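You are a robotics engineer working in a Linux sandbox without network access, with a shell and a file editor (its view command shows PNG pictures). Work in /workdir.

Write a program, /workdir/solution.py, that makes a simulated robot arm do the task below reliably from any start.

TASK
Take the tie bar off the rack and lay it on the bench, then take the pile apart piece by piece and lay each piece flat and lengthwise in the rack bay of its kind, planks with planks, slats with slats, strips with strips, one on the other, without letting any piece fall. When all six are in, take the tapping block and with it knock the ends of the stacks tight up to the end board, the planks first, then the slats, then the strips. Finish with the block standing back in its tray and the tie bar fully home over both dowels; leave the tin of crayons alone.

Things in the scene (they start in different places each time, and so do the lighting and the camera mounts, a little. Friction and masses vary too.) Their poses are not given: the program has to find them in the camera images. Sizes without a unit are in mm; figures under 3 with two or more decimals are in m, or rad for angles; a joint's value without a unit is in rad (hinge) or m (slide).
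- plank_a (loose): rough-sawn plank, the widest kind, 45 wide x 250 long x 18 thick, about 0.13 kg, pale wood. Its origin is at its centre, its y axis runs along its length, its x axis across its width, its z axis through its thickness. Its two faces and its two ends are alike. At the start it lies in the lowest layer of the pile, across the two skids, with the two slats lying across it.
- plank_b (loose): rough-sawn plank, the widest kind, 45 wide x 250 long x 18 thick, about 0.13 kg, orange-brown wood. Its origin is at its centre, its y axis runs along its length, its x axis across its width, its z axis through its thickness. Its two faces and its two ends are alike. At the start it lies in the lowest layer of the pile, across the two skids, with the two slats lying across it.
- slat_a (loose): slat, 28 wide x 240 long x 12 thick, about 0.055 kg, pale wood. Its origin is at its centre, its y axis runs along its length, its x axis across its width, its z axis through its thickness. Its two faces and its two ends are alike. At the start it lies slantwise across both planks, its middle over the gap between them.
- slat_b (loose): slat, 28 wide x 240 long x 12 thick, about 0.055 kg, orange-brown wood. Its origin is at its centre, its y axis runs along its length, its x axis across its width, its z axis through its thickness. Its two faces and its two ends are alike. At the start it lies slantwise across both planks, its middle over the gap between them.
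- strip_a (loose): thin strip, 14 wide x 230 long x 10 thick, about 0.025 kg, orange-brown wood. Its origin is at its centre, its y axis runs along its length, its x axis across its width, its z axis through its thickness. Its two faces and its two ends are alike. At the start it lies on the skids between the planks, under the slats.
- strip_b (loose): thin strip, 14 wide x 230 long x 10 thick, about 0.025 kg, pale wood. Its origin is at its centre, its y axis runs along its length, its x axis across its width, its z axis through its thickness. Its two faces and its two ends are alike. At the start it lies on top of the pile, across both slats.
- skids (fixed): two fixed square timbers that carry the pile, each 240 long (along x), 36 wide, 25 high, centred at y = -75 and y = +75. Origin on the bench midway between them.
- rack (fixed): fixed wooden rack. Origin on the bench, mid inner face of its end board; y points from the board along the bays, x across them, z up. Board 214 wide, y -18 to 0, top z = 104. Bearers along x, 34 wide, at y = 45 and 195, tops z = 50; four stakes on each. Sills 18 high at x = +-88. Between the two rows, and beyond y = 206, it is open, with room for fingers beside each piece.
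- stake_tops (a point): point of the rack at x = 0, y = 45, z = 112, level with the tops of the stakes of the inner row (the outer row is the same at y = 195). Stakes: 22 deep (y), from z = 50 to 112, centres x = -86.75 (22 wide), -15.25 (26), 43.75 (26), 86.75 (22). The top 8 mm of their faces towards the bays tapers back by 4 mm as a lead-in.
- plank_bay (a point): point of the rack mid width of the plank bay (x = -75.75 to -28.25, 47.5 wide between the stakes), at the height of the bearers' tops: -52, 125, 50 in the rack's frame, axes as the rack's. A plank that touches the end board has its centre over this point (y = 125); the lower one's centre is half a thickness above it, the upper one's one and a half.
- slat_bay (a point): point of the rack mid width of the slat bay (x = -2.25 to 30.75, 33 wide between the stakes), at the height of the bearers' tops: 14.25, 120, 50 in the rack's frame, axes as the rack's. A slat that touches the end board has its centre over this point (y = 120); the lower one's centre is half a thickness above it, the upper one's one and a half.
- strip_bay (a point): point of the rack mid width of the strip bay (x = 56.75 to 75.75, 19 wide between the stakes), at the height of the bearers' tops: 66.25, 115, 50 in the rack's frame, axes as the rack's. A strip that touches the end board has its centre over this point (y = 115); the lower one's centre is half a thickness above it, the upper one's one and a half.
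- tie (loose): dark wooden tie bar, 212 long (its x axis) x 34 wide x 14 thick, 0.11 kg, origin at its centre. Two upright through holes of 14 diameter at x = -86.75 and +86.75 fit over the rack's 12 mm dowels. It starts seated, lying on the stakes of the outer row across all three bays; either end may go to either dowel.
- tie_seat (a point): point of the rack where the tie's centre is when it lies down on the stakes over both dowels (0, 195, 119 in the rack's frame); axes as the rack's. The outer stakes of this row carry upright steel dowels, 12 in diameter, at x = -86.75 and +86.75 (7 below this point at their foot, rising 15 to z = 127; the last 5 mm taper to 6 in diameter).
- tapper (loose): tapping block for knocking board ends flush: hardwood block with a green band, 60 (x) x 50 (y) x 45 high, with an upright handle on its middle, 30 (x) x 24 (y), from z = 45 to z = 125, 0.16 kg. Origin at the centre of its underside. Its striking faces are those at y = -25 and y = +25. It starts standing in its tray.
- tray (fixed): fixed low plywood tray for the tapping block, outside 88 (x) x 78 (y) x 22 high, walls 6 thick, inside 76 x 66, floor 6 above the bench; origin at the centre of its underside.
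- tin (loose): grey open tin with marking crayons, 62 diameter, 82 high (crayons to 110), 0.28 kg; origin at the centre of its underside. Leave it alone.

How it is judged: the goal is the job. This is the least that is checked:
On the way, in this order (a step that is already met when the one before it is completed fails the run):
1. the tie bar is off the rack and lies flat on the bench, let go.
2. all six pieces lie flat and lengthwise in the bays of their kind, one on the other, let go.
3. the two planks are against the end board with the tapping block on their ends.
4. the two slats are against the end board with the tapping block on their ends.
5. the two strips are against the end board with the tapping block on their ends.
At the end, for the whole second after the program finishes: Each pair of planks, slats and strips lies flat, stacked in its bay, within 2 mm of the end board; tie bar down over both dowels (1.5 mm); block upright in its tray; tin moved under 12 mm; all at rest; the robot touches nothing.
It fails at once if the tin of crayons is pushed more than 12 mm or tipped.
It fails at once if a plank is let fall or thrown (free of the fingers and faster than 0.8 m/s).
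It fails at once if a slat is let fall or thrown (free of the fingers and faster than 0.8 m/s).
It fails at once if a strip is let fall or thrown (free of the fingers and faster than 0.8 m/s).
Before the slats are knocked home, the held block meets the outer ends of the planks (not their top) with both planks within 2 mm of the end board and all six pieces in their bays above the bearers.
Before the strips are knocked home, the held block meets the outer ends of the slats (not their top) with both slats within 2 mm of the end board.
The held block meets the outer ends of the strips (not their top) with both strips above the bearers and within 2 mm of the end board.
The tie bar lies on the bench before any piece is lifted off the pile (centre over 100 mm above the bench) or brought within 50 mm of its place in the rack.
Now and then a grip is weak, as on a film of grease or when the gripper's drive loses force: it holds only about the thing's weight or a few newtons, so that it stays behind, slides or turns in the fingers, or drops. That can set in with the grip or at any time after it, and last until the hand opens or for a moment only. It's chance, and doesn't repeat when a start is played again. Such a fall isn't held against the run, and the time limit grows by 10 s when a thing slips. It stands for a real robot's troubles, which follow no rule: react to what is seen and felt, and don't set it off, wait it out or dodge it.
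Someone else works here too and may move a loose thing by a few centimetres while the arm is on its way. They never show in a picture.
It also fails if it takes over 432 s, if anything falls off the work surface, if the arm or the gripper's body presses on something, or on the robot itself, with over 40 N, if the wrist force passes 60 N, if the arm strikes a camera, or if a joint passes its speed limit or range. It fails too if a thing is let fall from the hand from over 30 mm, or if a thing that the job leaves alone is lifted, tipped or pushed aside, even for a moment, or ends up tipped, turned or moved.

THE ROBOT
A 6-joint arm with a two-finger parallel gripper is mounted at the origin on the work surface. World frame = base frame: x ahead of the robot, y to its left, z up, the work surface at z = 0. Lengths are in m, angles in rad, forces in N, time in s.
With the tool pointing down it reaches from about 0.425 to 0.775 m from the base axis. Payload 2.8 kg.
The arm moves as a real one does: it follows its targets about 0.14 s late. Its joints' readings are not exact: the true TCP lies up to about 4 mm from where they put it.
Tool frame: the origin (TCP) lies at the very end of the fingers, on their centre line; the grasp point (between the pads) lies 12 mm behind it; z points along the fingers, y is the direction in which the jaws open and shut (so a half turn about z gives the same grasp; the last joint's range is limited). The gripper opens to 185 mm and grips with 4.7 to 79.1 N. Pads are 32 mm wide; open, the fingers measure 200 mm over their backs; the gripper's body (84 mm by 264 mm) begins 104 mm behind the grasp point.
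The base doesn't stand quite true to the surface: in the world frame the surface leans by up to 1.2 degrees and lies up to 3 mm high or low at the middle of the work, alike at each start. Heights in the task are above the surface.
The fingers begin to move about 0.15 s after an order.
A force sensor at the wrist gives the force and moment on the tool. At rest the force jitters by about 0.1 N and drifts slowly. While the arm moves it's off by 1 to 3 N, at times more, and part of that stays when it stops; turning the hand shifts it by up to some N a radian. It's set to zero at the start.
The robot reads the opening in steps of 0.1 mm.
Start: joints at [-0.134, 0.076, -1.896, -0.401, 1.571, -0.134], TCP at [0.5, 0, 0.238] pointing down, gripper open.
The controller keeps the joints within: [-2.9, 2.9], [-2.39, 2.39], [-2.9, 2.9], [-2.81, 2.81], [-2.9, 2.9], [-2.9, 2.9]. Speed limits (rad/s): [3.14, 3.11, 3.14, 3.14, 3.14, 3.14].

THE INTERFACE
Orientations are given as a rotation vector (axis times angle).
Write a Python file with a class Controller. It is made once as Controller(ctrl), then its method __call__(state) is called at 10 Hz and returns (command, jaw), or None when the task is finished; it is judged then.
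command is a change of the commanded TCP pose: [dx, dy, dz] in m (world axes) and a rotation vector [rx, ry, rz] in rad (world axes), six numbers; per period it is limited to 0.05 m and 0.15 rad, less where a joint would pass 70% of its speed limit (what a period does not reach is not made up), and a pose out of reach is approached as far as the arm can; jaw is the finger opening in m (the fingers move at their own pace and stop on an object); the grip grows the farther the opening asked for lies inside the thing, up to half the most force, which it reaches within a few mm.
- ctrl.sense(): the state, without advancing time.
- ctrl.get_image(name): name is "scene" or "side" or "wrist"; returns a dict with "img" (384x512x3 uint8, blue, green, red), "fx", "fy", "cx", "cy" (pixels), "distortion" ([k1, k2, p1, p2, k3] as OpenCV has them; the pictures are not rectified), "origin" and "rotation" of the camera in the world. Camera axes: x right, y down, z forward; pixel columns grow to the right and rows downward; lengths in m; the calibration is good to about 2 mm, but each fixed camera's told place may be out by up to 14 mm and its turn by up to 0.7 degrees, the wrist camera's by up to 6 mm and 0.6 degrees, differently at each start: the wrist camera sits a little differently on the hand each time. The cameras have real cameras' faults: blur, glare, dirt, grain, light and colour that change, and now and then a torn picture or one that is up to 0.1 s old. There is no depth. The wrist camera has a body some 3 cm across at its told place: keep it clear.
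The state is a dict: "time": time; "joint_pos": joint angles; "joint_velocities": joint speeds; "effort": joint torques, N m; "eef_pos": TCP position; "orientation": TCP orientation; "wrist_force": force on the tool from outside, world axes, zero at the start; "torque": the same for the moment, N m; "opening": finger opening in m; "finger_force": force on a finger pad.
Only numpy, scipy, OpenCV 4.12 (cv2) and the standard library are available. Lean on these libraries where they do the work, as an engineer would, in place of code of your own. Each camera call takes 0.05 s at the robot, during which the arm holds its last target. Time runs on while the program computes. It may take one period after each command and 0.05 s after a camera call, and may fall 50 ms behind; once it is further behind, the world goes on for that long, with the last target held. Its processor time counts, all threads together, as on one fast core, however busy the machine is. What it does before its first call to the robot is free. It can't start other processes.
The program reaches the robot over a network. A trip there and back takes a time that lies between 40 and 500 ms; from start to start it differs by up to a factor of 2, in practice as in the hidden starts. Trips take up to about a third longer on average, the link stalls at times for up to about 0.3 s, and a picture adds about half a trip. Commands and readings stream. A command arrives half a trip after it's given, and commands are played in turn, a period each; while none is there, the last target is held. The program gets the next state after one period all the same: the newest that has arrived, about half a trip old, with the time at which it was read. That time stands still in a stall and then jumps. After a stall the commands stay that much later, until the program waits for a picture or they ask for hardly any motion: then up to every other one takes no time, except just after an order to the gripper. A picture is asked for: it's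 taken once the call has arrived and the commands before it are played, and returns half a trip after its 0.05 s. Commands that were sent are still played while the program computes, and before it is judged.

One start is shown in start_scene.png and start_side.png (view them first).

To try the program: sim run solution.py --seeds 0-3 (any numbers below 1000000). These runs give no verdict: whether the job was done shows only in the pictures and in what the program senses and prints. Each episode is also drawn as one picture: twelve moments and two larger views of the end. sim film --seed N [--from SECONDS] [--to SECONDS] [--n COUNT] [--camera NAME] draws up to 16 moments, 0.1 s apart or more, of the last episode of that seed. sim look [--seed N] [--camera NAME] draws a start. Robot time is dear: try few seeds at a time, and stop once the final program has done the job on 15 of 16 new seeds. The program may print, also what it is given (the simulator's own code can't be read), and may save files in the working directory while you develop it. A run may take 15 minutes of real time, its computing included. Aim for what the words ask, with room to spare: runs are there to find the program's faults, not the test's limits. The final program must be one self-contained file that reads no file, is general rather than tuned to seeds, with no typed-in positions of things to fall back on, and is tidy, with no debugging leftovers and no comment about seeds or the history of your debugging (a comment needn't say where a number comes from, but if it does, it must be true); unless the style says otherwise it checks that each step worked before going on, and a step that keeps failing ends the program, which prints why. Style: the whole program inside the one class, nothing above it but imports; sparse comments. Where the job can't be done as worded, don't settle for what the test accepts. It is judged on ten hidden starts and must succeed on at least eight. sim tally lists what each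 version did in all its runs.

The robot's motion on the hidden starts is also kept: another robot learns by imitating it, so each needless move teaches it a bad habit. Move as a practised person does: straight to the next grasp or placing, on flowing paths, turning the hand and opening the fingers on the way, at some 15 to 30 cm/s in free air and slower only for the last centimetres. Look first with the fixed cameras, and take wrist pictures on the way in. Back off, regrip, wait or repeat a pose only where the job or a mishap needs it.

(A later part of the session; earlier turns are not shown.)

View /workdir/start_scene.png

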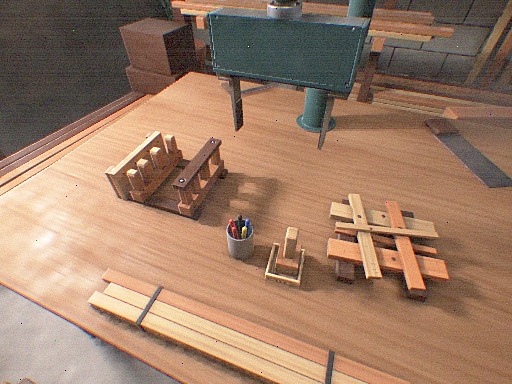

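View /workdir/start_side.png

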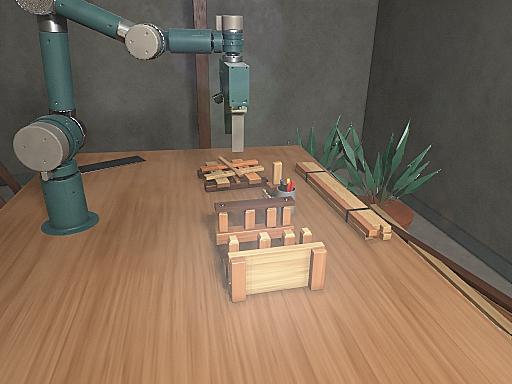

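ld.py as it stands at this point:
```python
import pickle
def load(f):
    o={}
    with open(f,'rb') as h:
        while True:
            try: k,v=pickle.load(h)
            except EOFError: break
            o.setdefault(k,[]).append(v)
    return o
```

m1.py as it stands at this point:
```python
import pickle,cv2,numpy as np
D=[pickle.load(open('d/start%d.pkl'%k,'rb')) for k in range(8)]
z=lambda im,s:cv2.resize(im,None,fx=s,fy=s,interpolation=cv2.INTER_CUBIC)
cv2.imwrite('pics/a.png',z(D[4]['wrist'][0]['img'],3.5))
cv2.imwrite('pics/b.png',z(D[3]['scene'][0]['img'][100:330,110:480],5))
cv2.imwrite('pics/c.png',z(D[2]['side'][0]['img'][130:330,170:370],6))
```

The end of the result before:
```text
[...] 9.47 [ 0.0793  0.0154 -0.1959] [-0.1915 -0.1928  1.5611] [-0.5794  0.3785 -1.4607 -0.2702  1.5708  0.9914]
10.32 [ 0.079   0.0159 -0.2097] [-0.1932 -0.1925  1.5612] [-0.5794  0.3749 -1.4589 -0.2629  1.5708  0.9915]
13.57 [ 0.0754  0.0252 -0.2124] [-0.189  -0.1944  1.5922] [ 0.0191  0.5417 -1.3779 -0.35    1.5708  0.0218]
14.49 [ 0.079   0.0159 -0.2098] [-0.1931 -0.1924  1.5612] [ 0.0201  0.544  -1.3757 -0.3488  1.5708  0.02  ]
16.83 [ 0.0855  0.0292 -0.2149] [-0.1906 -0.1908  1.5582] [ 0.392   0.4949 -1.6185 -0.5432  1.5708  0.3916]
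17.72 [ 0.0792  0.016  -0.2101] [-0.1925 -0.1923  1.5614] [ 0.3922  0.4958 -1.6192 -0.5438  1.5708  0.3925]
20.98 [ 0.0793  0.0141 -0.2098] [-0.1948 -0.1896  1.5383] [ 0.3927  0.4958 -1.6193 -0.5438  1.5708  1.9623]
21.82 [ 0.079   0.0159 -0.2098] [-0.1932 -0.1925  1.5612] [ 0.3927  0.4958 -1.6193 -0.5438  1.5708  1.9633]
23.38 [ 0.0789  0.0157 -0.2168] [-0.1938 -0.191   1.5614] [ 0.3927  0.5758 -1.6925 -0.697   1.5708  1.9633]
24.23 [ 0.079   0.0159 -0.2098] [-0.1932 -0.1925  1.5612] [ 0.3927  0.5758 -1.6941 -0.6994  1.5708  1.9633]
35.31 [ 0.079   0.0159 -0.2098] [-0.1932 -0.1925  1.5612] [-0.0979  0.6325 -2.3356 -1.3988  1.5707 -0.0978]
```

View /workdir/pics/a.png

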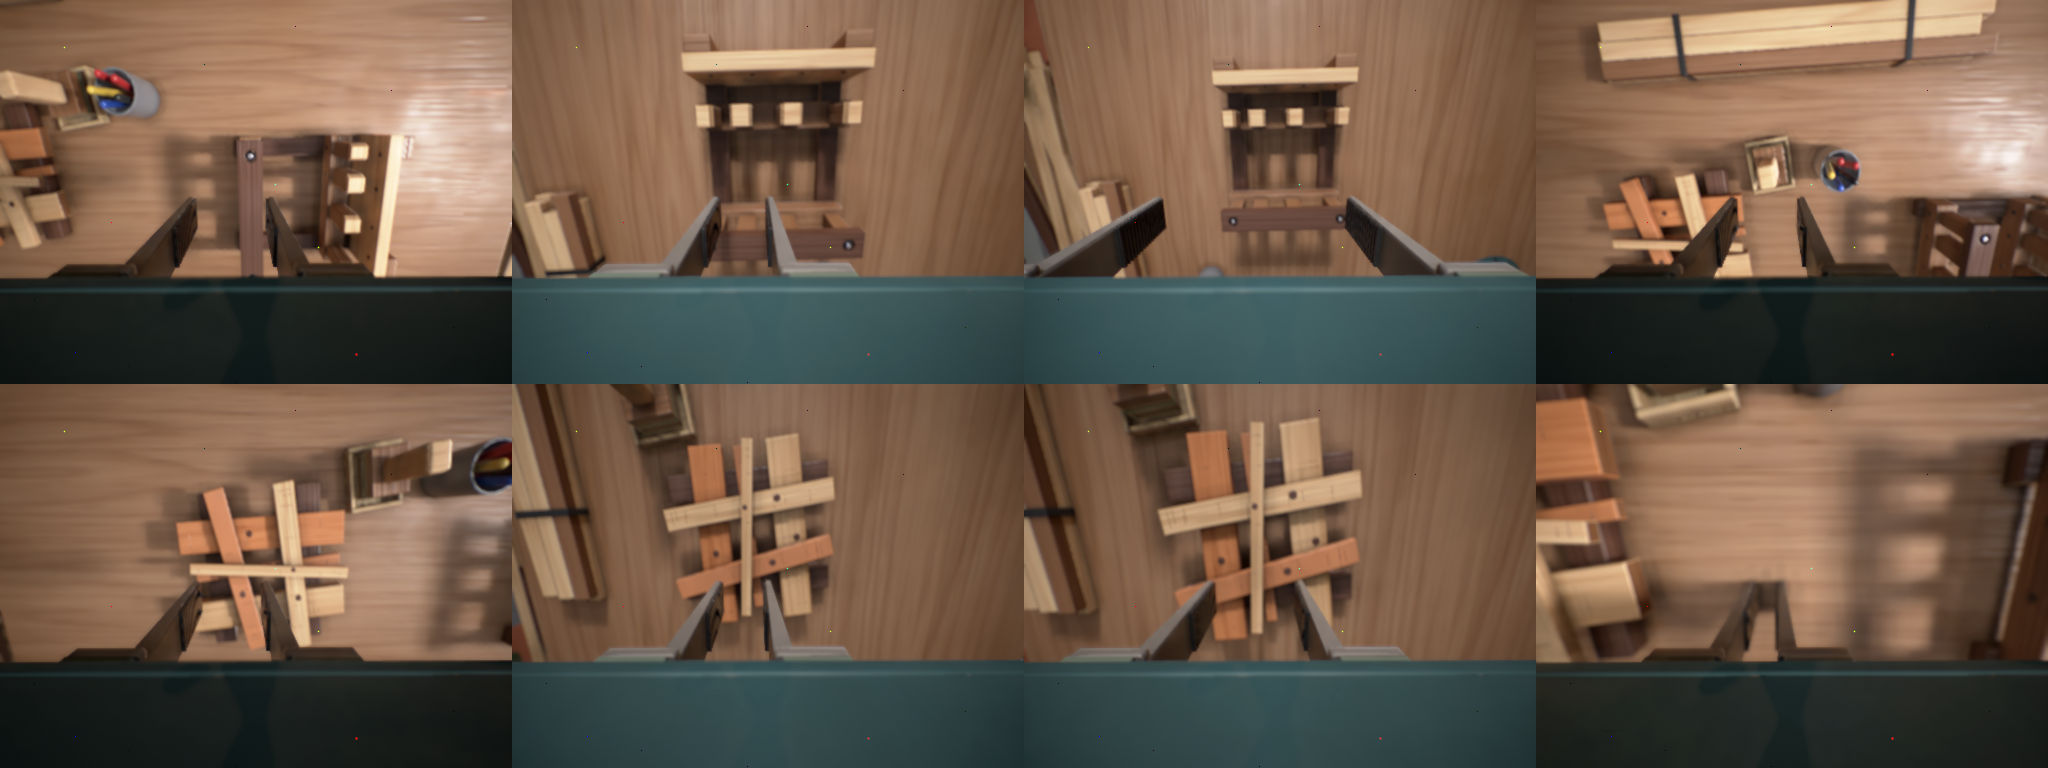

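```bash
cd /workdir; cat > m3.py <<'E'
from ld import *
import numpy as np,cv2
z=lambda im,s:cv2.resize(im,None,fx=s,fy=s,interpolation=cv2.INTER_CUBIC)
g=lambda im:(255*(im/255.)**.55).astype(np.uint8)
o=load('d/p1_4.pkl'); W=[im['img'] for im in o['pic'] if im['name']=='wrist']
o2=load('d/p1_2.pkl'); W2=[im['img'] for im in o2['pic'] if im['name']=='wrist']
cv2.imwrite('pics/a.png',np.vstack([z(g(w[175:305]),3.8) for w in (W[6],W[4],W2[0],W2[10])]))
S=[im['img'] for im in o['pic'] if im['name']=='side']+[im['img'] for im in o['pic'] if im['name']=='scene']
cv2.imwrite('pics/b.png',np.hstack([z(g(S[0][20:180,170:290]),6),z(g(S[2][0:160,210:400]),6)]))
E
python3 m3.py
```

View /workdir/pics/a.png

View /workdir/pics/b.png

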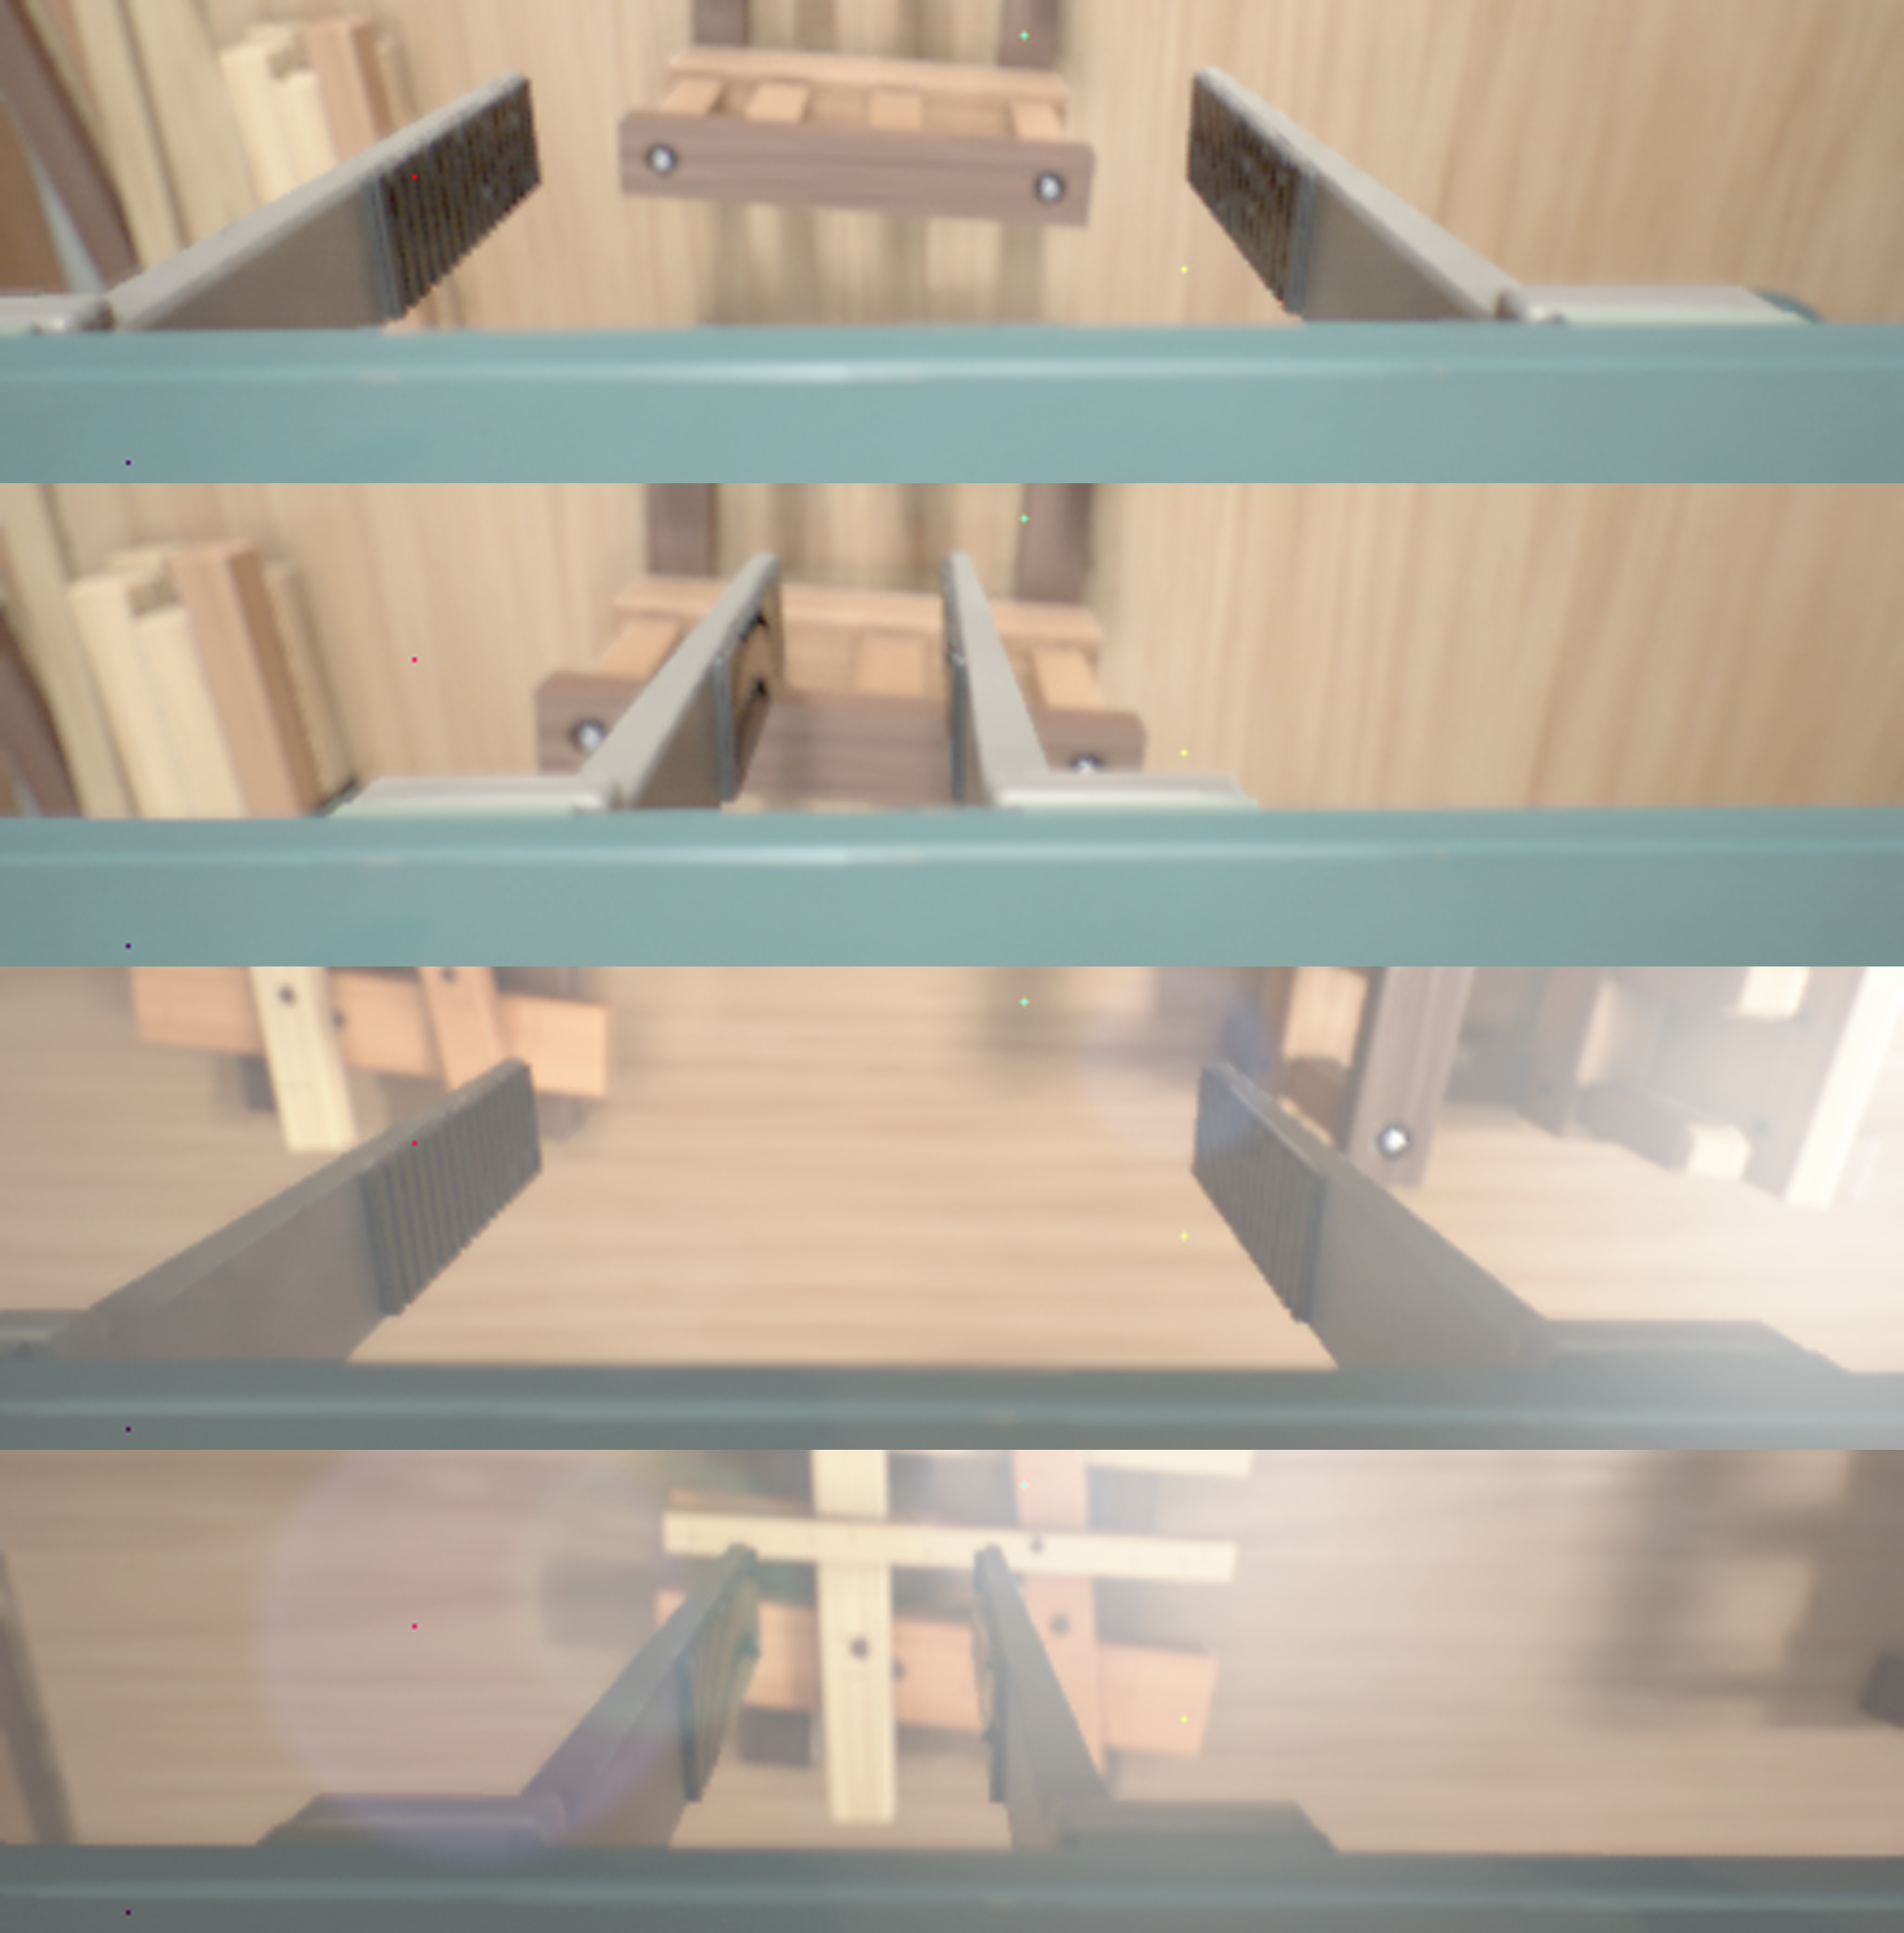

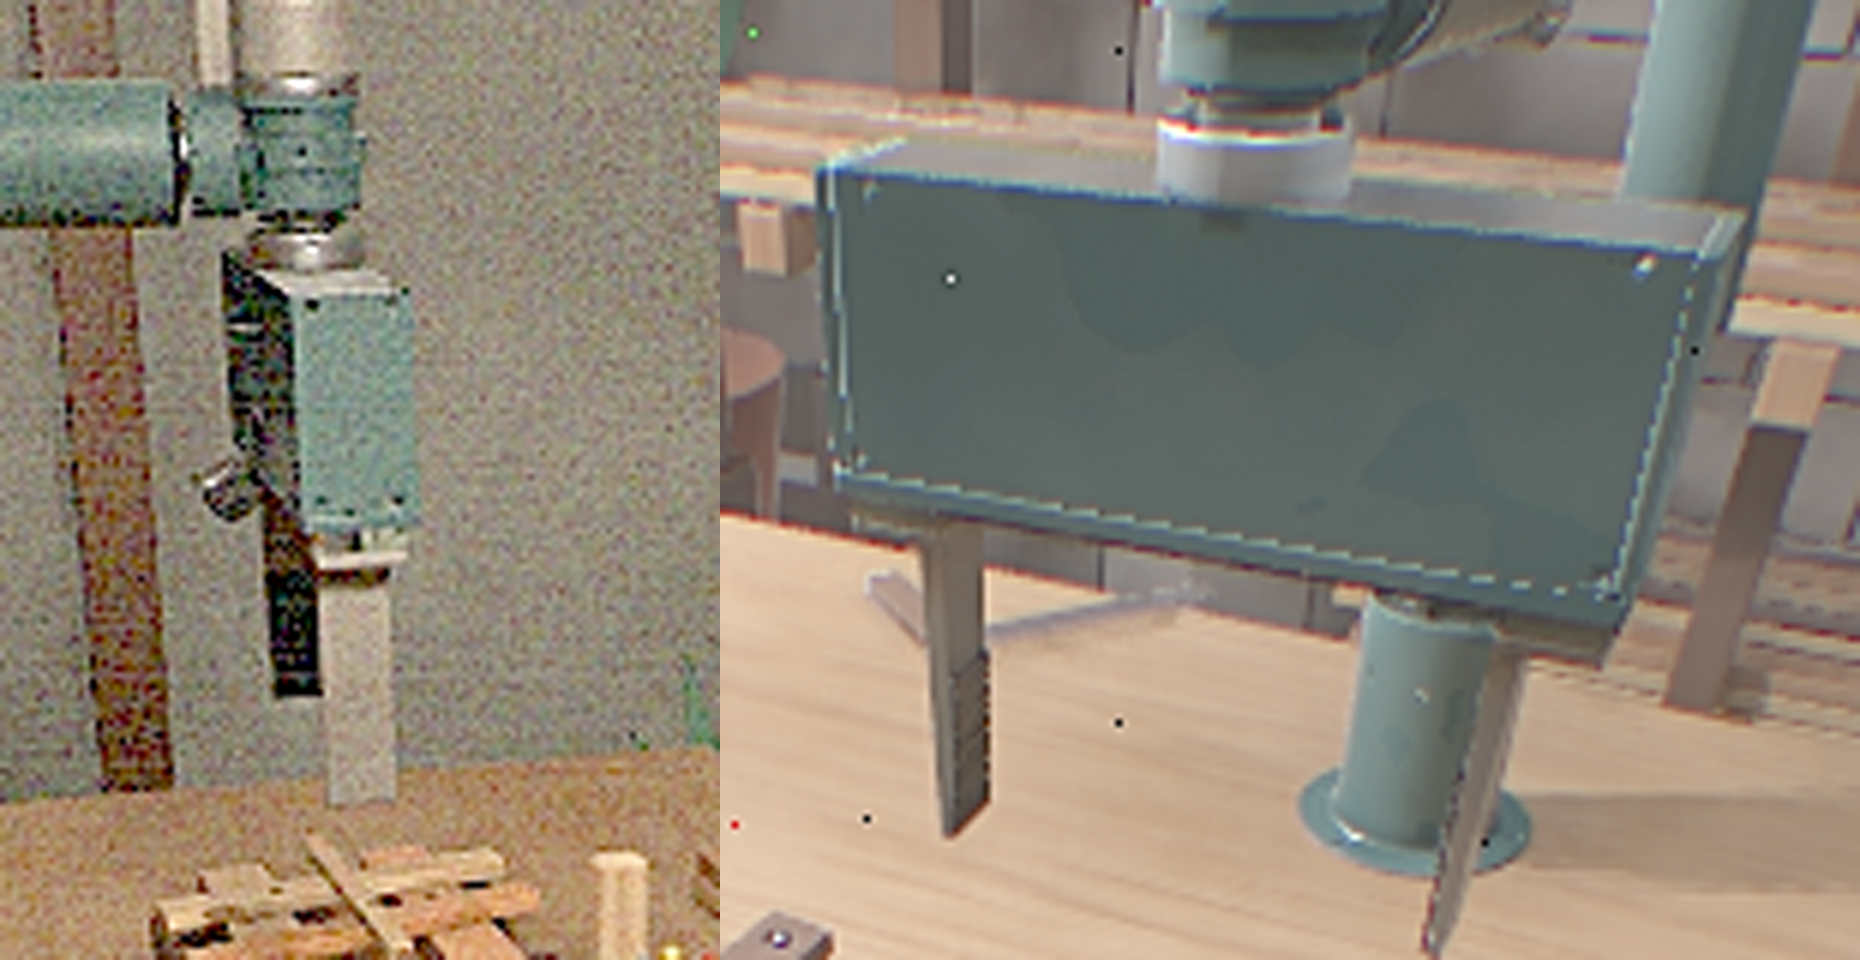

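```bash
cd /workdir; mkdir -p src; cat > src/0head.py <<'E'
import itertools
from types import SimpleNamespace

import cv2
import numpy as np
from scipy.spatial.transform import Rotation


class Controller:
    """Racks a pile of timber, knocks the stacks home and puts the tie bar back.

    Poses are 4x4 matrices in the frame of the bench. One Kalman filter holds the poses of the
    things, the cameras and the arm's base; pictures correct it through the edges of box models.
    Every long thing's x axis runs along its length. The job is a generator of commands.
    """

    class Stuck(Exception):
        pass

    SIZE = {"plank": (.250, .045, .018), "slat": (.240, .028, .012), "strip": (.230, .014, .010),
            "tie": (.212, .034, .014)}
    BAY = {"plank": -.052, "slat": .01425, "strip": .06625}
    PILE = {"strip 1": .060, "slat 1": .049, "slat 2": .049, "plank 1": .034, "plank 2": .034, "strip 2": .030}
    DOWN = np.diag([1., -1., -1., 1.])
    RESTING = (.01, .01, .0002, .001, .001, .05)

    def __init__(self, ctrl):
        cv2.setNumThreads(1)
        self.ctrl = ctrl
        self.models = self.build_models()
        self.names = ["base", "wrist", "scene", "side", *self.models]
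        self.cov = np.eye(6 * len(self.names)) * 1e-10
        self.pose = {}
        self.held = None
        self.last_look = None
        self.put("base", np.eye(4), (.001, .001, .005, .012, .012, .001))
        self.put("wrist", np.eye(4), (.0035,) * 3 + (.005,) * 3)
        for camera in ("scene", "side"):
            self.put(camera, np.eye(4), (.008,) * 3 + (.007,) * 3)
        self.start_job()

E
cat > src/1vision.py <<'E'
    # ---- geometry ----

    @staticmethod
    def frame(position=(0, 0, 0), yaw=0., rotvec=None):
        T = np.eye(4)
        T[:3, :3] = cv2.Rodrigues(np.array((0, 0, yaw) if rotvec is None else rotvec, float))[0]
        T[:3, 3] = position
        return T

    @staticmethod
    def yaw(T):
        return np.arctan2(T[1, 0], T[0, 0])

    @staticmethod
    def wrap(angle, period=2 * np.pi):
        return (angle + period / 2) % period - period / 2

    @staticmethod
    def apply(T, points):
        return np.asarray(points) @ T[:3, :3].T + T[:3, 3]

    @staticmethod
    def kind(name):
        return name.split()[0]

    @staticmethod
    def model(boxes, blind=(), lines=()):
        """Edge samples and occluders from boxes (x0, x1, y0, y1, z0, z1) and lines, given in mm."""
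        rows, eye, edges = [], np.eye(3), []
        for box in boxes:
            box = np.reshape(box, (3, 2))
            size = box[:, 1] - box[:, 0]
            for k, i, j in itertools.product(range(3), (0, 1), (0, 1)):
                a, b = (k + 1) % 3, (k + 2) % 3
                start = box[k, 0] * eye[k] + box[a, i] * eye[a] + box[b, j] * eye[b]
                edges.append((start, start + size[k] * eye[k],
                              (1 - 2 * i) * size[a] * eye[a], (1 - 2 * j) * size[b] * eye[b]))
        edges += [(np.array(p), np.array(q), np.zeros(3), np.zeros(3)) for p, q in lines]
        for p, q, inward_a, inward_b in edges:
            length = np.linalg.norm(q - p)
            n = max(1, round(length / 12))
            step = (q - p) * (length - 3) / length / n
            rows += [np.r_[(p + q) / 2 + (i - (n - 1) / 2) * step, step, inward_a, inward_b, 1000 * n]
                     for i in range(n)]
        rows = np.reshape(rows, (-1, 13)) / 1000
        return SimpleNamespace(vectors=rows[:, :12].reshape(-1, 4, 3), count=rows[:, 12],
                               boxes=np.reshape([*boxes, *blind], (-1, 3, 2)).astype(np.float32) / 1000)

    def build_models(self):
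        stakes = [(-97.75, -75.75), (-28.25, -2.25), (30.75, 56.75), (75.75, 97.75)]
        rack = [(-107, 107, -18, 0, 0, 104)]
        caps = []
        for y in (45, 195):
            rack += [(-107, 107, y - 17, y + 17, 18, 50)]
            rack += [(a, b, y - 11, y + 11, 50, 104) for a, b in stakes]
            caps += [(a + 2 * (a > -90), b - 2 * (b < 90), y - 11, y + 11, 104, 112) for a, b in stakes]
        models = {
            "rack": self.model(rack, blind=caps),
            "skids": self.model([(-120, 120, y - 18, y + 18, 0, 25) for y in (-75, 75)]),
            "tray": self.model([(-44, 44, y - 3, y + 3, 0, 22) for y in (-36, 36)]
                               + [(x - 3, x + 3, -39, 39, 0, 22) for x in (-41, 41)]),
            "block": self.model([(-30, 30, -25, 25, 0, 45), (-15, 15, -12, 12, 45, 125)]),
            "tin": self.model([], blind=[(-28, 28, -28, 28, 0, 100)]),
            "body": self.model([], blind=[(-30, 30, -132, 132, -240, -124)],
                               lines=[((30, -80, -124), (30, 80, -124))]),
        }
        for name, s in (("left", 1), ("right", -1)):
            lines = [((-16, 0, 0), (16, 0, 0)), ((-16, 0, -48), (-16, 0, -2)),
                     ((16, 7.5 * s, -100), (16, 7.5 * s, -5))]
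            blind = [(-16, 16, *sorted((0, 7.5 * s)), -124, 0), (-20, 20, *sorted((0, 45 * s)), -124, -108)]
            models[name] = self.model([], blind=blind, lines=lines)
        for name in ("tie", *self.PILE):
            models[name] = self.model([np.outer(self.SIZE[self.kind(name)], (-500, 500)).ravel()])
        return models

    # ---- the filter ----

    def slot(self, name):
        i = 6 * self.names.index(name)
        return slice(i, i + 6)

    def put(self, name, pose, sigma):
        """Set a pose afresh; sigma is (x, y, z, roll, pitch, yaw) in the thing's own axes."""
        s = self.slot(name)
        self.pose[name] = pose
        self.cov[s, :] = self.cov[:, s] = 0
        self.cov[s, s] = np.diag(np.square(sigma))

    def snapshot(self):
        return dict(self.pose), self.cov.copy()

    def restore(self, snapshot):
        self.pose, self.cov = dict(snapshot[0]), snapshot[1].copy()

    def make_view(self, camera, picture, tool, opening):
        K = np.array([[picture["fx"], 0, picture["cx"]], [0, picture["fy"], picture["cy"]], [0, 0, 1]])
        image = picture["img"]
        if np.any(picture["distortion"]):
            image = cv2.undistort(image, K, np.array(picture["distortion"], float))
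        image = cv2.GaussianBlur(image.astype(np.float32), (0, 0), .7)
        told = self.frame(picture["origin"], rotvec=picture["rotation"])
        if camera == "wrist":
            tool = told @ np.linalg.inv(self.mount)
            self.allow_for_arm_error(tool)
        colours = np.array([[1 / 3, 1 / 3, 1 / 3], [-.8, 0, .8], [-.8, 1.6, -.8]], np.float32)
        return SimpleNamespace(camera=camera, K=K, told=told, tool=tool, opening=opening, held=self.held,
                               image=cv2.transform(image, colours), colours=colours, raw=image)

    def allow_for_arm_error(self, tool):
        """The error of the joint readings changes as the hand travels."""
        travel = 0. if self.last_look is None else np.linalg.norm(tool[:3, 3] - self.last_look)
        self.last_look = tool[:3, 3]
        sigma = np.repeat([.0003 + .003 * travel, .0005 + .003 * travel], 3)
        G = np.eye(6)
        G[:3, 3:] = np.cross(np.eye(3), tool[:3, 3])
        self.cov[:6, :6] += G @ np.diag(sigma ** 2) @ G.T

    def camera_pose(self, view):
        return self.pose["base"] @ view.told @ self.pose[view.camera]

    def on_hand(self, view, name):
        return name in ("body", "left", "right", view.held)

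    def placed(self, view, name):
        if not self.on_hand(view, name):
            return self.pose[name]
        side = {"left": .5, "right": -.5}.get(name, 0)
        local = self.pose[name] if name == view.held else self.frame((0, side * view.opening, 0))
        return self.pose["base"] @ view.tool @ local

    def project(self, view, points):
        p = self.apply(np.linalg.inv(self.camera_pose(view)), points) @ view.K.T
        return p[..., :2] / np.maximum(p[..., 2:], .01)

    def hidden(self, view, points, names):
        eye = self.camera_pose(view)[:3, 3]
        result = np.zeros(len(points), bool)
        for name in names:
            inverse = np.linalg.inv(self.placed(view, name))
            origin = self.apply(inverse, eye).astype(np.float32)
            scale = (1 / (self.apply(inverse, points) - origin + 1e-9)).T.astype(np.float32)
            boxes = self.models[name].boxes + np.float32([.0003, -.0003]) - origin[:, None]
            a, b = boxes[:, :, 0, None] * scale, boxes[:, :, 1, None] * scale
            near, far = np.minimum(a, b).max(1), np.maximum(a, b).min(1)
            result |= ((near < far) & (near < .999) & (far > 0)).any(0)
        return result

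    def bodies(self):
        return [n for n in self.models if n in self.pose or n in ("body", "left", "right")]

    def visible_edges(self, view, names):
        eye = self.camera_pose(view)[:3, 3]
        vectors, points = [], []
        for name in names:
            T = self.placed(view, name)
            vectors.append(self.models[name].vectors @ T[:3, :3].T)
            points.append(vectors[-1][:, 0] + T[:3, 3])
        owner = np.repeat(np.arange(len(names)), [len(p) for p in points])
        vectors, points = np.concatenate(vectors), np.concatenate(points)
        local = np.concatenate([self.models[n].vectors[:, 0] for n in names])
        count = np.concatenate([self.models[n].count for n in names])
        uv = self.project(view, points)
        along, across_a, across_b = (self.project(view, points + vectors[:, k]) - uv for k in (1, 2, 3))
        length = np.linalg.norm(along, axis=1) + 1e-9
        normal = along[:, ::-1] * (1, -1) / length[:, None]
        facing = np.einsum("nkj,nj->nk", vectors[:, 2:], eye - points) <= 0
        face = np.abs(np.c_[(across_b * normal).sum(1), (across_a * normal).sum(1)])
        face = np.where(facing & (face > 0), face, 9).min(1)
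        keep = facing.any(1) & (length > 2) & ((uv > 4) & (uv < (507, 379))).all(1)
        keep[keep] = ~self.hidden(view, points[keep], self.bodies())
        # The two edges of a face seen nearly edge-on blur into one.
        doubt = .5 * face * np.exp(-(face / 3) ** 4)
        variance = .3 ** 2 + count * (.15 ** 2 + doubt ** 2)
        return SimpleNamespace(owner=owner[keep], local=local[keep], uv=uv[keep], along=along[keep],
                               normal=normal[keep], variance=variance[keep])

    @staticmethod
    def contrast(view, edges, reach):
        """Colour step across each edge sample, at offsets from -reach to reach pixels."""
        offsets = np.arange(-reach - 1, reach + 2)[None, :, None] * edges.normal[:, None]
        profile = 0
        for t in (-.375, -.125, .125, .375):
            where = (edges.uv + t * edges.along)[:, None] + offsets
            profile = profile + cv2.remap(view.image, where.astype(np.float32), None, cv2.INTER_CUBIC,
                                          borderMode=cv2.BORDER_REPLICATE) / 4
        step = np.linalg.norm(profile[:, 2:] - profile[:, :-2], axis=2)
        return step / (profile[:, :, 0].mean(1, keepdims=True) + 25)

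    def best_shift(self, view, edges, reach):
        step = self.contrast(view, edges, int(1.5 * reach) + 1)
        step = step / (step + .12)
        shifts = np.mgrid[-reach:reach + 1, -reach:reach + 1].reshape(2, -1)
        columns = np.rint(edges.normal @ shifts).astype(int) + step.shape[1] // 2
        return shifts[:, np.take_along_axis(step, columns, 1).sum(0).argmax()]

    def match(self, view, edges, shift, sigma):
        """Pixel of the likeliest picture edge for each sample, and how clear that edge is."""
        reach = int(2 * sigma) + 2
        edges.uv = edges.uv + shift
        step = self.contrast(view, edges, reach)
        left, mid, right = step[:, :-2], step[:, 1:-1], step[:, 2:]
        peak = (mid > left) & (mid >= right)
        offset = np.arange(1 - reach, reach) + peak * .5 * (left - right) / np.minimum(left - 2 * mid + right, -1e-9)
        best = np.arange(len(step)), (peak * mid / (mid + .3) * np.exp(-.5 * (offset / sigma) ** 2)).argmax(1)
        return edges.uv + offset[best][:, None] * edges.normal, peak[best] * mid[best] ** 2 / (mid[best] ** 2 + .08 ** 2)

    def linearise(self, view, names, edges, target):
        points = np.zeros_like(edges.local)
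        poses = [self.placed(view, name) for name in names]
        for k, T in enumerate(poses):
            points[edges.owner == k] = self.apply(T, edges.local[edges.owner == k])
        camera = self.camera_pose(view)
        uv = self.project(view, points)
        depth = (points - camera[:3, 3]) @ camera[:3, 2]
        slope = np.c_[edges.normal, -(edges.normal * uv).sum(1)] @ view.K @ camera[:3, :3].T / depth[:, None]

        def twist(T, rows):
            return np.c_[slope[rows] @ T[:3, :3], np.cross(points[rows] - T[:3, 3], slope[rows]) @ T[:3, :3]]

        J = np.zeros((len(points), len(self.cov)))
        J[:, self.slot(view.camera)] = -twist(camera, slice(None))
        for k, name in enumerate(names):
            rows = edges.owner == k
            if name in self.pose:
                J[rows, self.slot(name)] = twist(poses[k], rows)
            if not self.on_hand(view, name):
                J[rows, :6] = -twist(self.pose["base"], rows)
        return J, ((target - uv) * edges.normal).sum(1)

    def fit(self, views, names, reach=0):
        """Correct the filter with the edges of the named things; returns the share of each one's edges seen."""
        prior, information = dict(self.pose), np.linalg.inv(self.cov)
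        delta = np.zeros(len(self.cov))
        for sigma in (2., 1.3, .9):
            found = []
            for view in views:
                edges = self.visible_edges(view, names)
                if len(edges.uv):
                    shift = self.best_shift(view, edges, reach) if reach and sigma == 2 else 0
                    found.append((view, edges, *self.match(view, edges, shift, sigma)))
            if not found:
                return dict.fromkeys(names, 0.)
            owner, variance = (np.concatenate([getattr(f[1], k) for f in found]) for k in ("owner", "variance"))
            clear = np.concatenate([f[3] for f in found])
            for scale in (max(reach, 2) if sigma == 2 else sigma, sigma, sigma / 2):
                J, error = map(np.concatenate, zip(*(self.linearise(v, names, e, t) for v, e, t, _ in found)))
                weighted = J.T * (clear / variance / (1 + (error / (1.5 * scale)) ** 2) ** 2)
                hessian = information + weighted @ J
                delta += np.linalg.solve(hessian, weighted @ error - information @ delta)
                for name, T in prior.items():
                    d = delta[self.slot(name)]
                    self.pose[name] = T @ self.frame(d[:3], rotvec=d[3:])
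        self.cov = np.linalg.inv(hessian)
        seen = clear * np.exp(-.5 * (error / .9) ** 2)
        return {name: seen[owner == k].sum() / ((owner == k).sum() + 2) for k, name in enumerate(names)}

    # ---- searching ----

    def rectangles(self, views, size, height, centre, reach, yaws, ignore=(), count=4):
        """Likeliest level rectangles of a size at a height, as (score, x, y, yaw)."""
        cell = .002 if max(reach) < .15 else .003
        length, width = size[0] / cell, size[1] / cell
        layers = []
        for view in views:
            camera = self.camera_pose(view)
            grid = np.dstack([*np.meshgrid(np.arange(128) * 4 + 1.5, np.arange(96) * 4 + 1.5), np.ones((96, 128))])
            rays = grid.reshape(-1, 3) @ np.linalg.inv(view.K).T @ camera[:3, :3].T
            points = camera[:3, 3] + rays * ((height - camera[2, 3]) / np.minimum(rays[:, 2:], -.01))
            blocked = self.hidden(view, points, ["body", "left", "right", *ignore]).reshape(96, 128)
            free = cv2.erode(cv2.resize(np.float32(~blocked), (512, 384)), np.ones((5, 5)),
                             borderType=cv2.BORDER_CONSTANT, borderValue=0)
            colour = cv2.transform(np.log(view.raw + 25), view.colours)
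            layers.append((np.dstack([colour, free]), view.K @ np.linalg.inv(camera)[:3]))

        def slide(image, du, dv):
            return cv2.warpAffine(image, np.array([[1, 0, du], [0, 1, dv]], float), image.shape[::-1])

        def clarity(image, dx, dy, window):
            step = cv2.blur(cv2.Sobel(image, -1, dx, dy, ksize=1), window)
            step = np.sqrt(cv2.transform(step * step, np.float32([[1, 1, 1, 0]])))
            return .4 + image[..., 3] * (step / (step + .12) - .4)

        found = []
        for yaw in yaws:
            c, s = abs(np.cos(yaw)), abs(np.sin(yaw))
            half = np.array([c * reach[0] + s * reach[1], s * reach[0] + c * reach[1]])
            half = (np.minimum(half, max(reach)) / cell).astype(int)
            pad = np.array([length / 2 + 3, width / 2 + 3], int)
            plane = self.frame((*centre[:2], height), yaw) @ self.frame((*(-(half + pad) * cell), 0))
            plane = plane[:, [0, 1, 3]] * (cell, cell, 1)
            score = 0
            for layer, projection in layers:
                top = cv2.warpPerspective(layer, projection @ plane, tuple(2 * (half + pad) + 1),
                                          flags=cv2.INTER_LINEAR | cv2.WARP_INVERSE_MAP)
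                sides = cv2.blur(clarity(top, 0, 1, (7, 1)), (int(length) | 1, 1))
                ends = clarity(top, 1, 0, (1, int(width - 1) | 1))
                share = max(.3, width / length)
                score = score + (np.sqrt(slide(sides, 0, width / 2) * slide(sides, 0, -width / 2))
                                 + share / 2 * (slide(ends, length / 2, 0) + slide(ends, -length / 2, 0))
                                 - .6 * cv2.blur(sides, (1, max(1, int(width - .012 / cell) | 1))))
            score = score[pad[1]:-pad[1], pad[0]:-pad[0]] / len(views)
            v, u = np.nonzero(score >= cv2.dilate(score, np.ones((9, 15))))
            for k in np.argsort(-score[v, u])[:count]:
                found.append((score[v[k], u[k]], *(plane @ (u[k] + pad[0], v[k] + pad[1], 1))[:2], yaw))
        best = []
        for f in sorted(found, reverse=True):
            if len(best) < count and all(np.hypot(f[1] - b[1], f[2] - b[2]) > .012
                                         or abs(self.wrap(f[3] - b[3], np.pi)) > .2 for b in best):
                best.append(f)
        return best

E
cat > off.py <<'E'
import numpy as np,cv2,pickle,time
from ld import load
np.set_printoptions(precision=4,suppress=True,linewidth=200)
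def mk():
    src=open('src/0head.py').read()+open('src/1vision.py').read()+"    def start_job(self): pass\n"
    g={}; exec(src,g); return g['Controller']
def draw(c,v,names,s=3,crop=None):
    im=cv2.resize(np.clip(255*(v.raw/255)**.7,0,255).astype(np.uint8),None,fx=s,fy=s,interpolation=cv2.INTER_CUBIC)
    e=c.visible_edges(v,names)
    for p,a in zip(e.uv,e.along):
        f=lambda q:tuple((((q+.5)*s-.5)*16).astype(int).tolist())
        cv2.line(im,f(p-a*.3),f(p+a*.3),(255,80,0),1,cv2.LINE_AA,4)
    if crop: im=im[crop[1]*s:crop[3]*s,crop[0]*s:crop[2]*s]
    return im
def show(T): return np.r_[T[:3,3]*1e3,np.degrees(cv2.Rodrigues(T[:3,:3].copy())[0].ravel())].round(2)
E
cat > t1.py <<'E'
from off import *
C=mk(); ims=[]
for k in range(8):
    d=pickle.load(open('d/start%d.pkl'%k,'rb')); c=C(None); st=d['st']
    tool=c.frame(st['eef_pos'],rotvec=st['orientation']); w=d['wrist'][0]
    c.mount=np.linalg.inv(tool)@c.frame(w['origin'],rotvec=w['rotation'])
    v=c.make_view('wrist',w,tool,st['opening']); s=c.make_view('scene',d['scene'][0],tool,st['opening'])
    t=time.time(); sc=c.fit([v],['left','right'],8); print(k,sc,show(c.pose['wrist']),time.time()-t)
    ims.append(draw(c,v,['left','right','body'],3,(0,180,512,300)))
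    t=time.time()
    r=c.rectangles([s],(.212,.034),.126,(.58,0),(.2,.5),np.arange(-90,90,3)*np.pi/180); print(np.array(r),time.time()-t)
    r=c.rectangles([v],(.212,.034),.126,(.58,0),(.2,.5),np.arange(-90,90,3)*np.pi/180); print(np.array(r)[:2])
print(show(c.mount))
cv2.imwrite('pics/a.png',np.vstack(ims[:5]))
E
python3 t1.py
```

View /workdir/pics/a.png

```text
0 {'left': np.float64(0.6588877026000245), 'right': np.float64(0.6526004838116722)} [-1.87 -2.72  3.3   0.27  0.11  0.43] 0.02048182487487793
[[ 0.6743  0.5281 -0.2359 -0.1047]
 [ 0.6539  0.6483  0.2492  1.3614]
 [ 0.5932  0.5955  0.2966 -0.0524]
 [ 0.5747  0.6034 -0.2416 -0.0524]] 1.0408544540405273
[[ 0.6875  0.5907  0.2018  1.4137]
 [ 0.6389  0.5502 -0.2261 -0.1047]]
1 {'left': np.float64(0.6756983676626814), 'right': np.float64(0.6388008476674114)} [ 3.18 -1.82  2.13  0.28  0.14  0.2 ] 0.011441707611083984
[[ 0.6555  0.5198 -0.2024  0.1047]
 [ 0.6221  0.6636  0.2387 -1.5184]
 [ 0.6027  0.5678  0.2337 -1.5184]
 [ 0.532   0.6115  0.272   0.3142]] 0.6846058368682861
[[ 0.6529  0.5175 -0.2087  0.1047]
 [ 0.5895  0.4973  0.1844 -1.4661]]
2 {'left': np.float64(0.6731330074883347), 'right': np.float64(0.7133531624206083)} [-1.19 -2.71 -0.15  0.42 -0.11 -0.19] 0.011298418045043945
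[[ 0.7996  0.5268 -0.2135 -0.0524]
 [ 0.7221  0.6446  0.258   1.5184]
 [ 0.6532  0.586   0.294   0.    ]
 [ 0.6     0.5873 -0.218  -0.1047]] 0.6954116821289062
[[0.6597 0.5845 0.201  1.5184]
 [0.6384 0.529  0.246  0.    ]]
3 {'left': np.float64(0.7118547748792002), 'right': np.float64(0.6947540216301444)} [-0.62  0.6   4.7   0.31  0.13  0.25] 0.010181427001953125
[[ 0.7708  0.508  -0.222   0.    ]
 [ 0.6403  0.6632  0.2477 -1.5184]
 [ 0.6055  0.6081  0.2777  0.2618]
 [ 0.5942  0.5765 -0.2195  0.0524]] 0.6658821105957031
[[ 0.6478  0.5077 -0.2261  0.0524]
 [ 0.6446  0.5939  0.193  -1.5184]]
4 {'left': np.float64(0.6998700617592372), 'right': np.float64(0.6940438576460843)} [-0.71  2.69 -1.76  0.2   0.09  0.33] 0.02336716651916504
[[ 0.7484  0.5439 -0.2294 -0.0524]
 [ 0.6668  0.6594  0.2625 -1.5184]
 [ 0.6418  0.5954  0.2885  0.2094]
 [ 0.6093  0.6016  0.2152  0.3142]] 0.5921652317047119
[[ 0.6668  0.5625 -0.2184 -0.0524]
 [ 0.6231  0.5465 -0.1815 -0.0524]]
5 {'left': np.float64(0.7362214344238585), 'right': np.float64(0.7353355142574062)} [-1.73  5.32  0.89  0.19 -0.05 -0.08] 0.01015615463256836
[[ 0.713   0.5444 -0.2204 -0.0524]
 [ 0.6676  0.646   0.255  -1.5708]
 [ 0.615   0.5872  0.2229  0.1571]
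 [ 0.5779  0.607  -0.222   0.    ]] 0.5968868732452393
[[ 0.6999  0.574   0.207  -1.5708]
 [ 0.6826  0.5509 -0.2118 -0.0524]]
6 {'left': np.float64(0.7346730760275668), 'right': np.float64(0.7216210242649931)} [-2.24 -0.12  5.93  0.43  0.06  0.27] 0.008933544158935547
[[ 0.6398  0.5961  0.2761  0.3665]
 [ 0.6174  0.529  -0.228   0.    ]
 [ 0.5898  0.6635  0.2479 -1.2566]
 [ 0.5863  0.5578  0.2345 -1.3614]] 0.5995385646820068
[[ 0.6156  0.535  -0.222   0.    ]
 [ 0.6137  0.5027  0.1843 -1.309 ]]
7 {'left': np.float64(0.7165520376630413), 'right': np.float64(0.5889552215001814)} [-0.19  0.7  -0.4   0.3  -0.03 -0.17] 0.011167526245117188
[[ 0.7448  0.5302 -0.2047 -0.0524]
 [ 0.6053  0.658   0.255  -1.5708]
 [ 0.5379  0.6684  0.1058 -1.4661]
 [ 0.5339  0.5571  0.2505  1.5184]] 0.5118141174316406
[[ 0.6692  0.5963  0.2051 -1.5184]
 [ 0.6528  0.502   0.213  -1.5708]]
[  78.99   15.87 -209.8   -11.07  -11.03   89.45]
```

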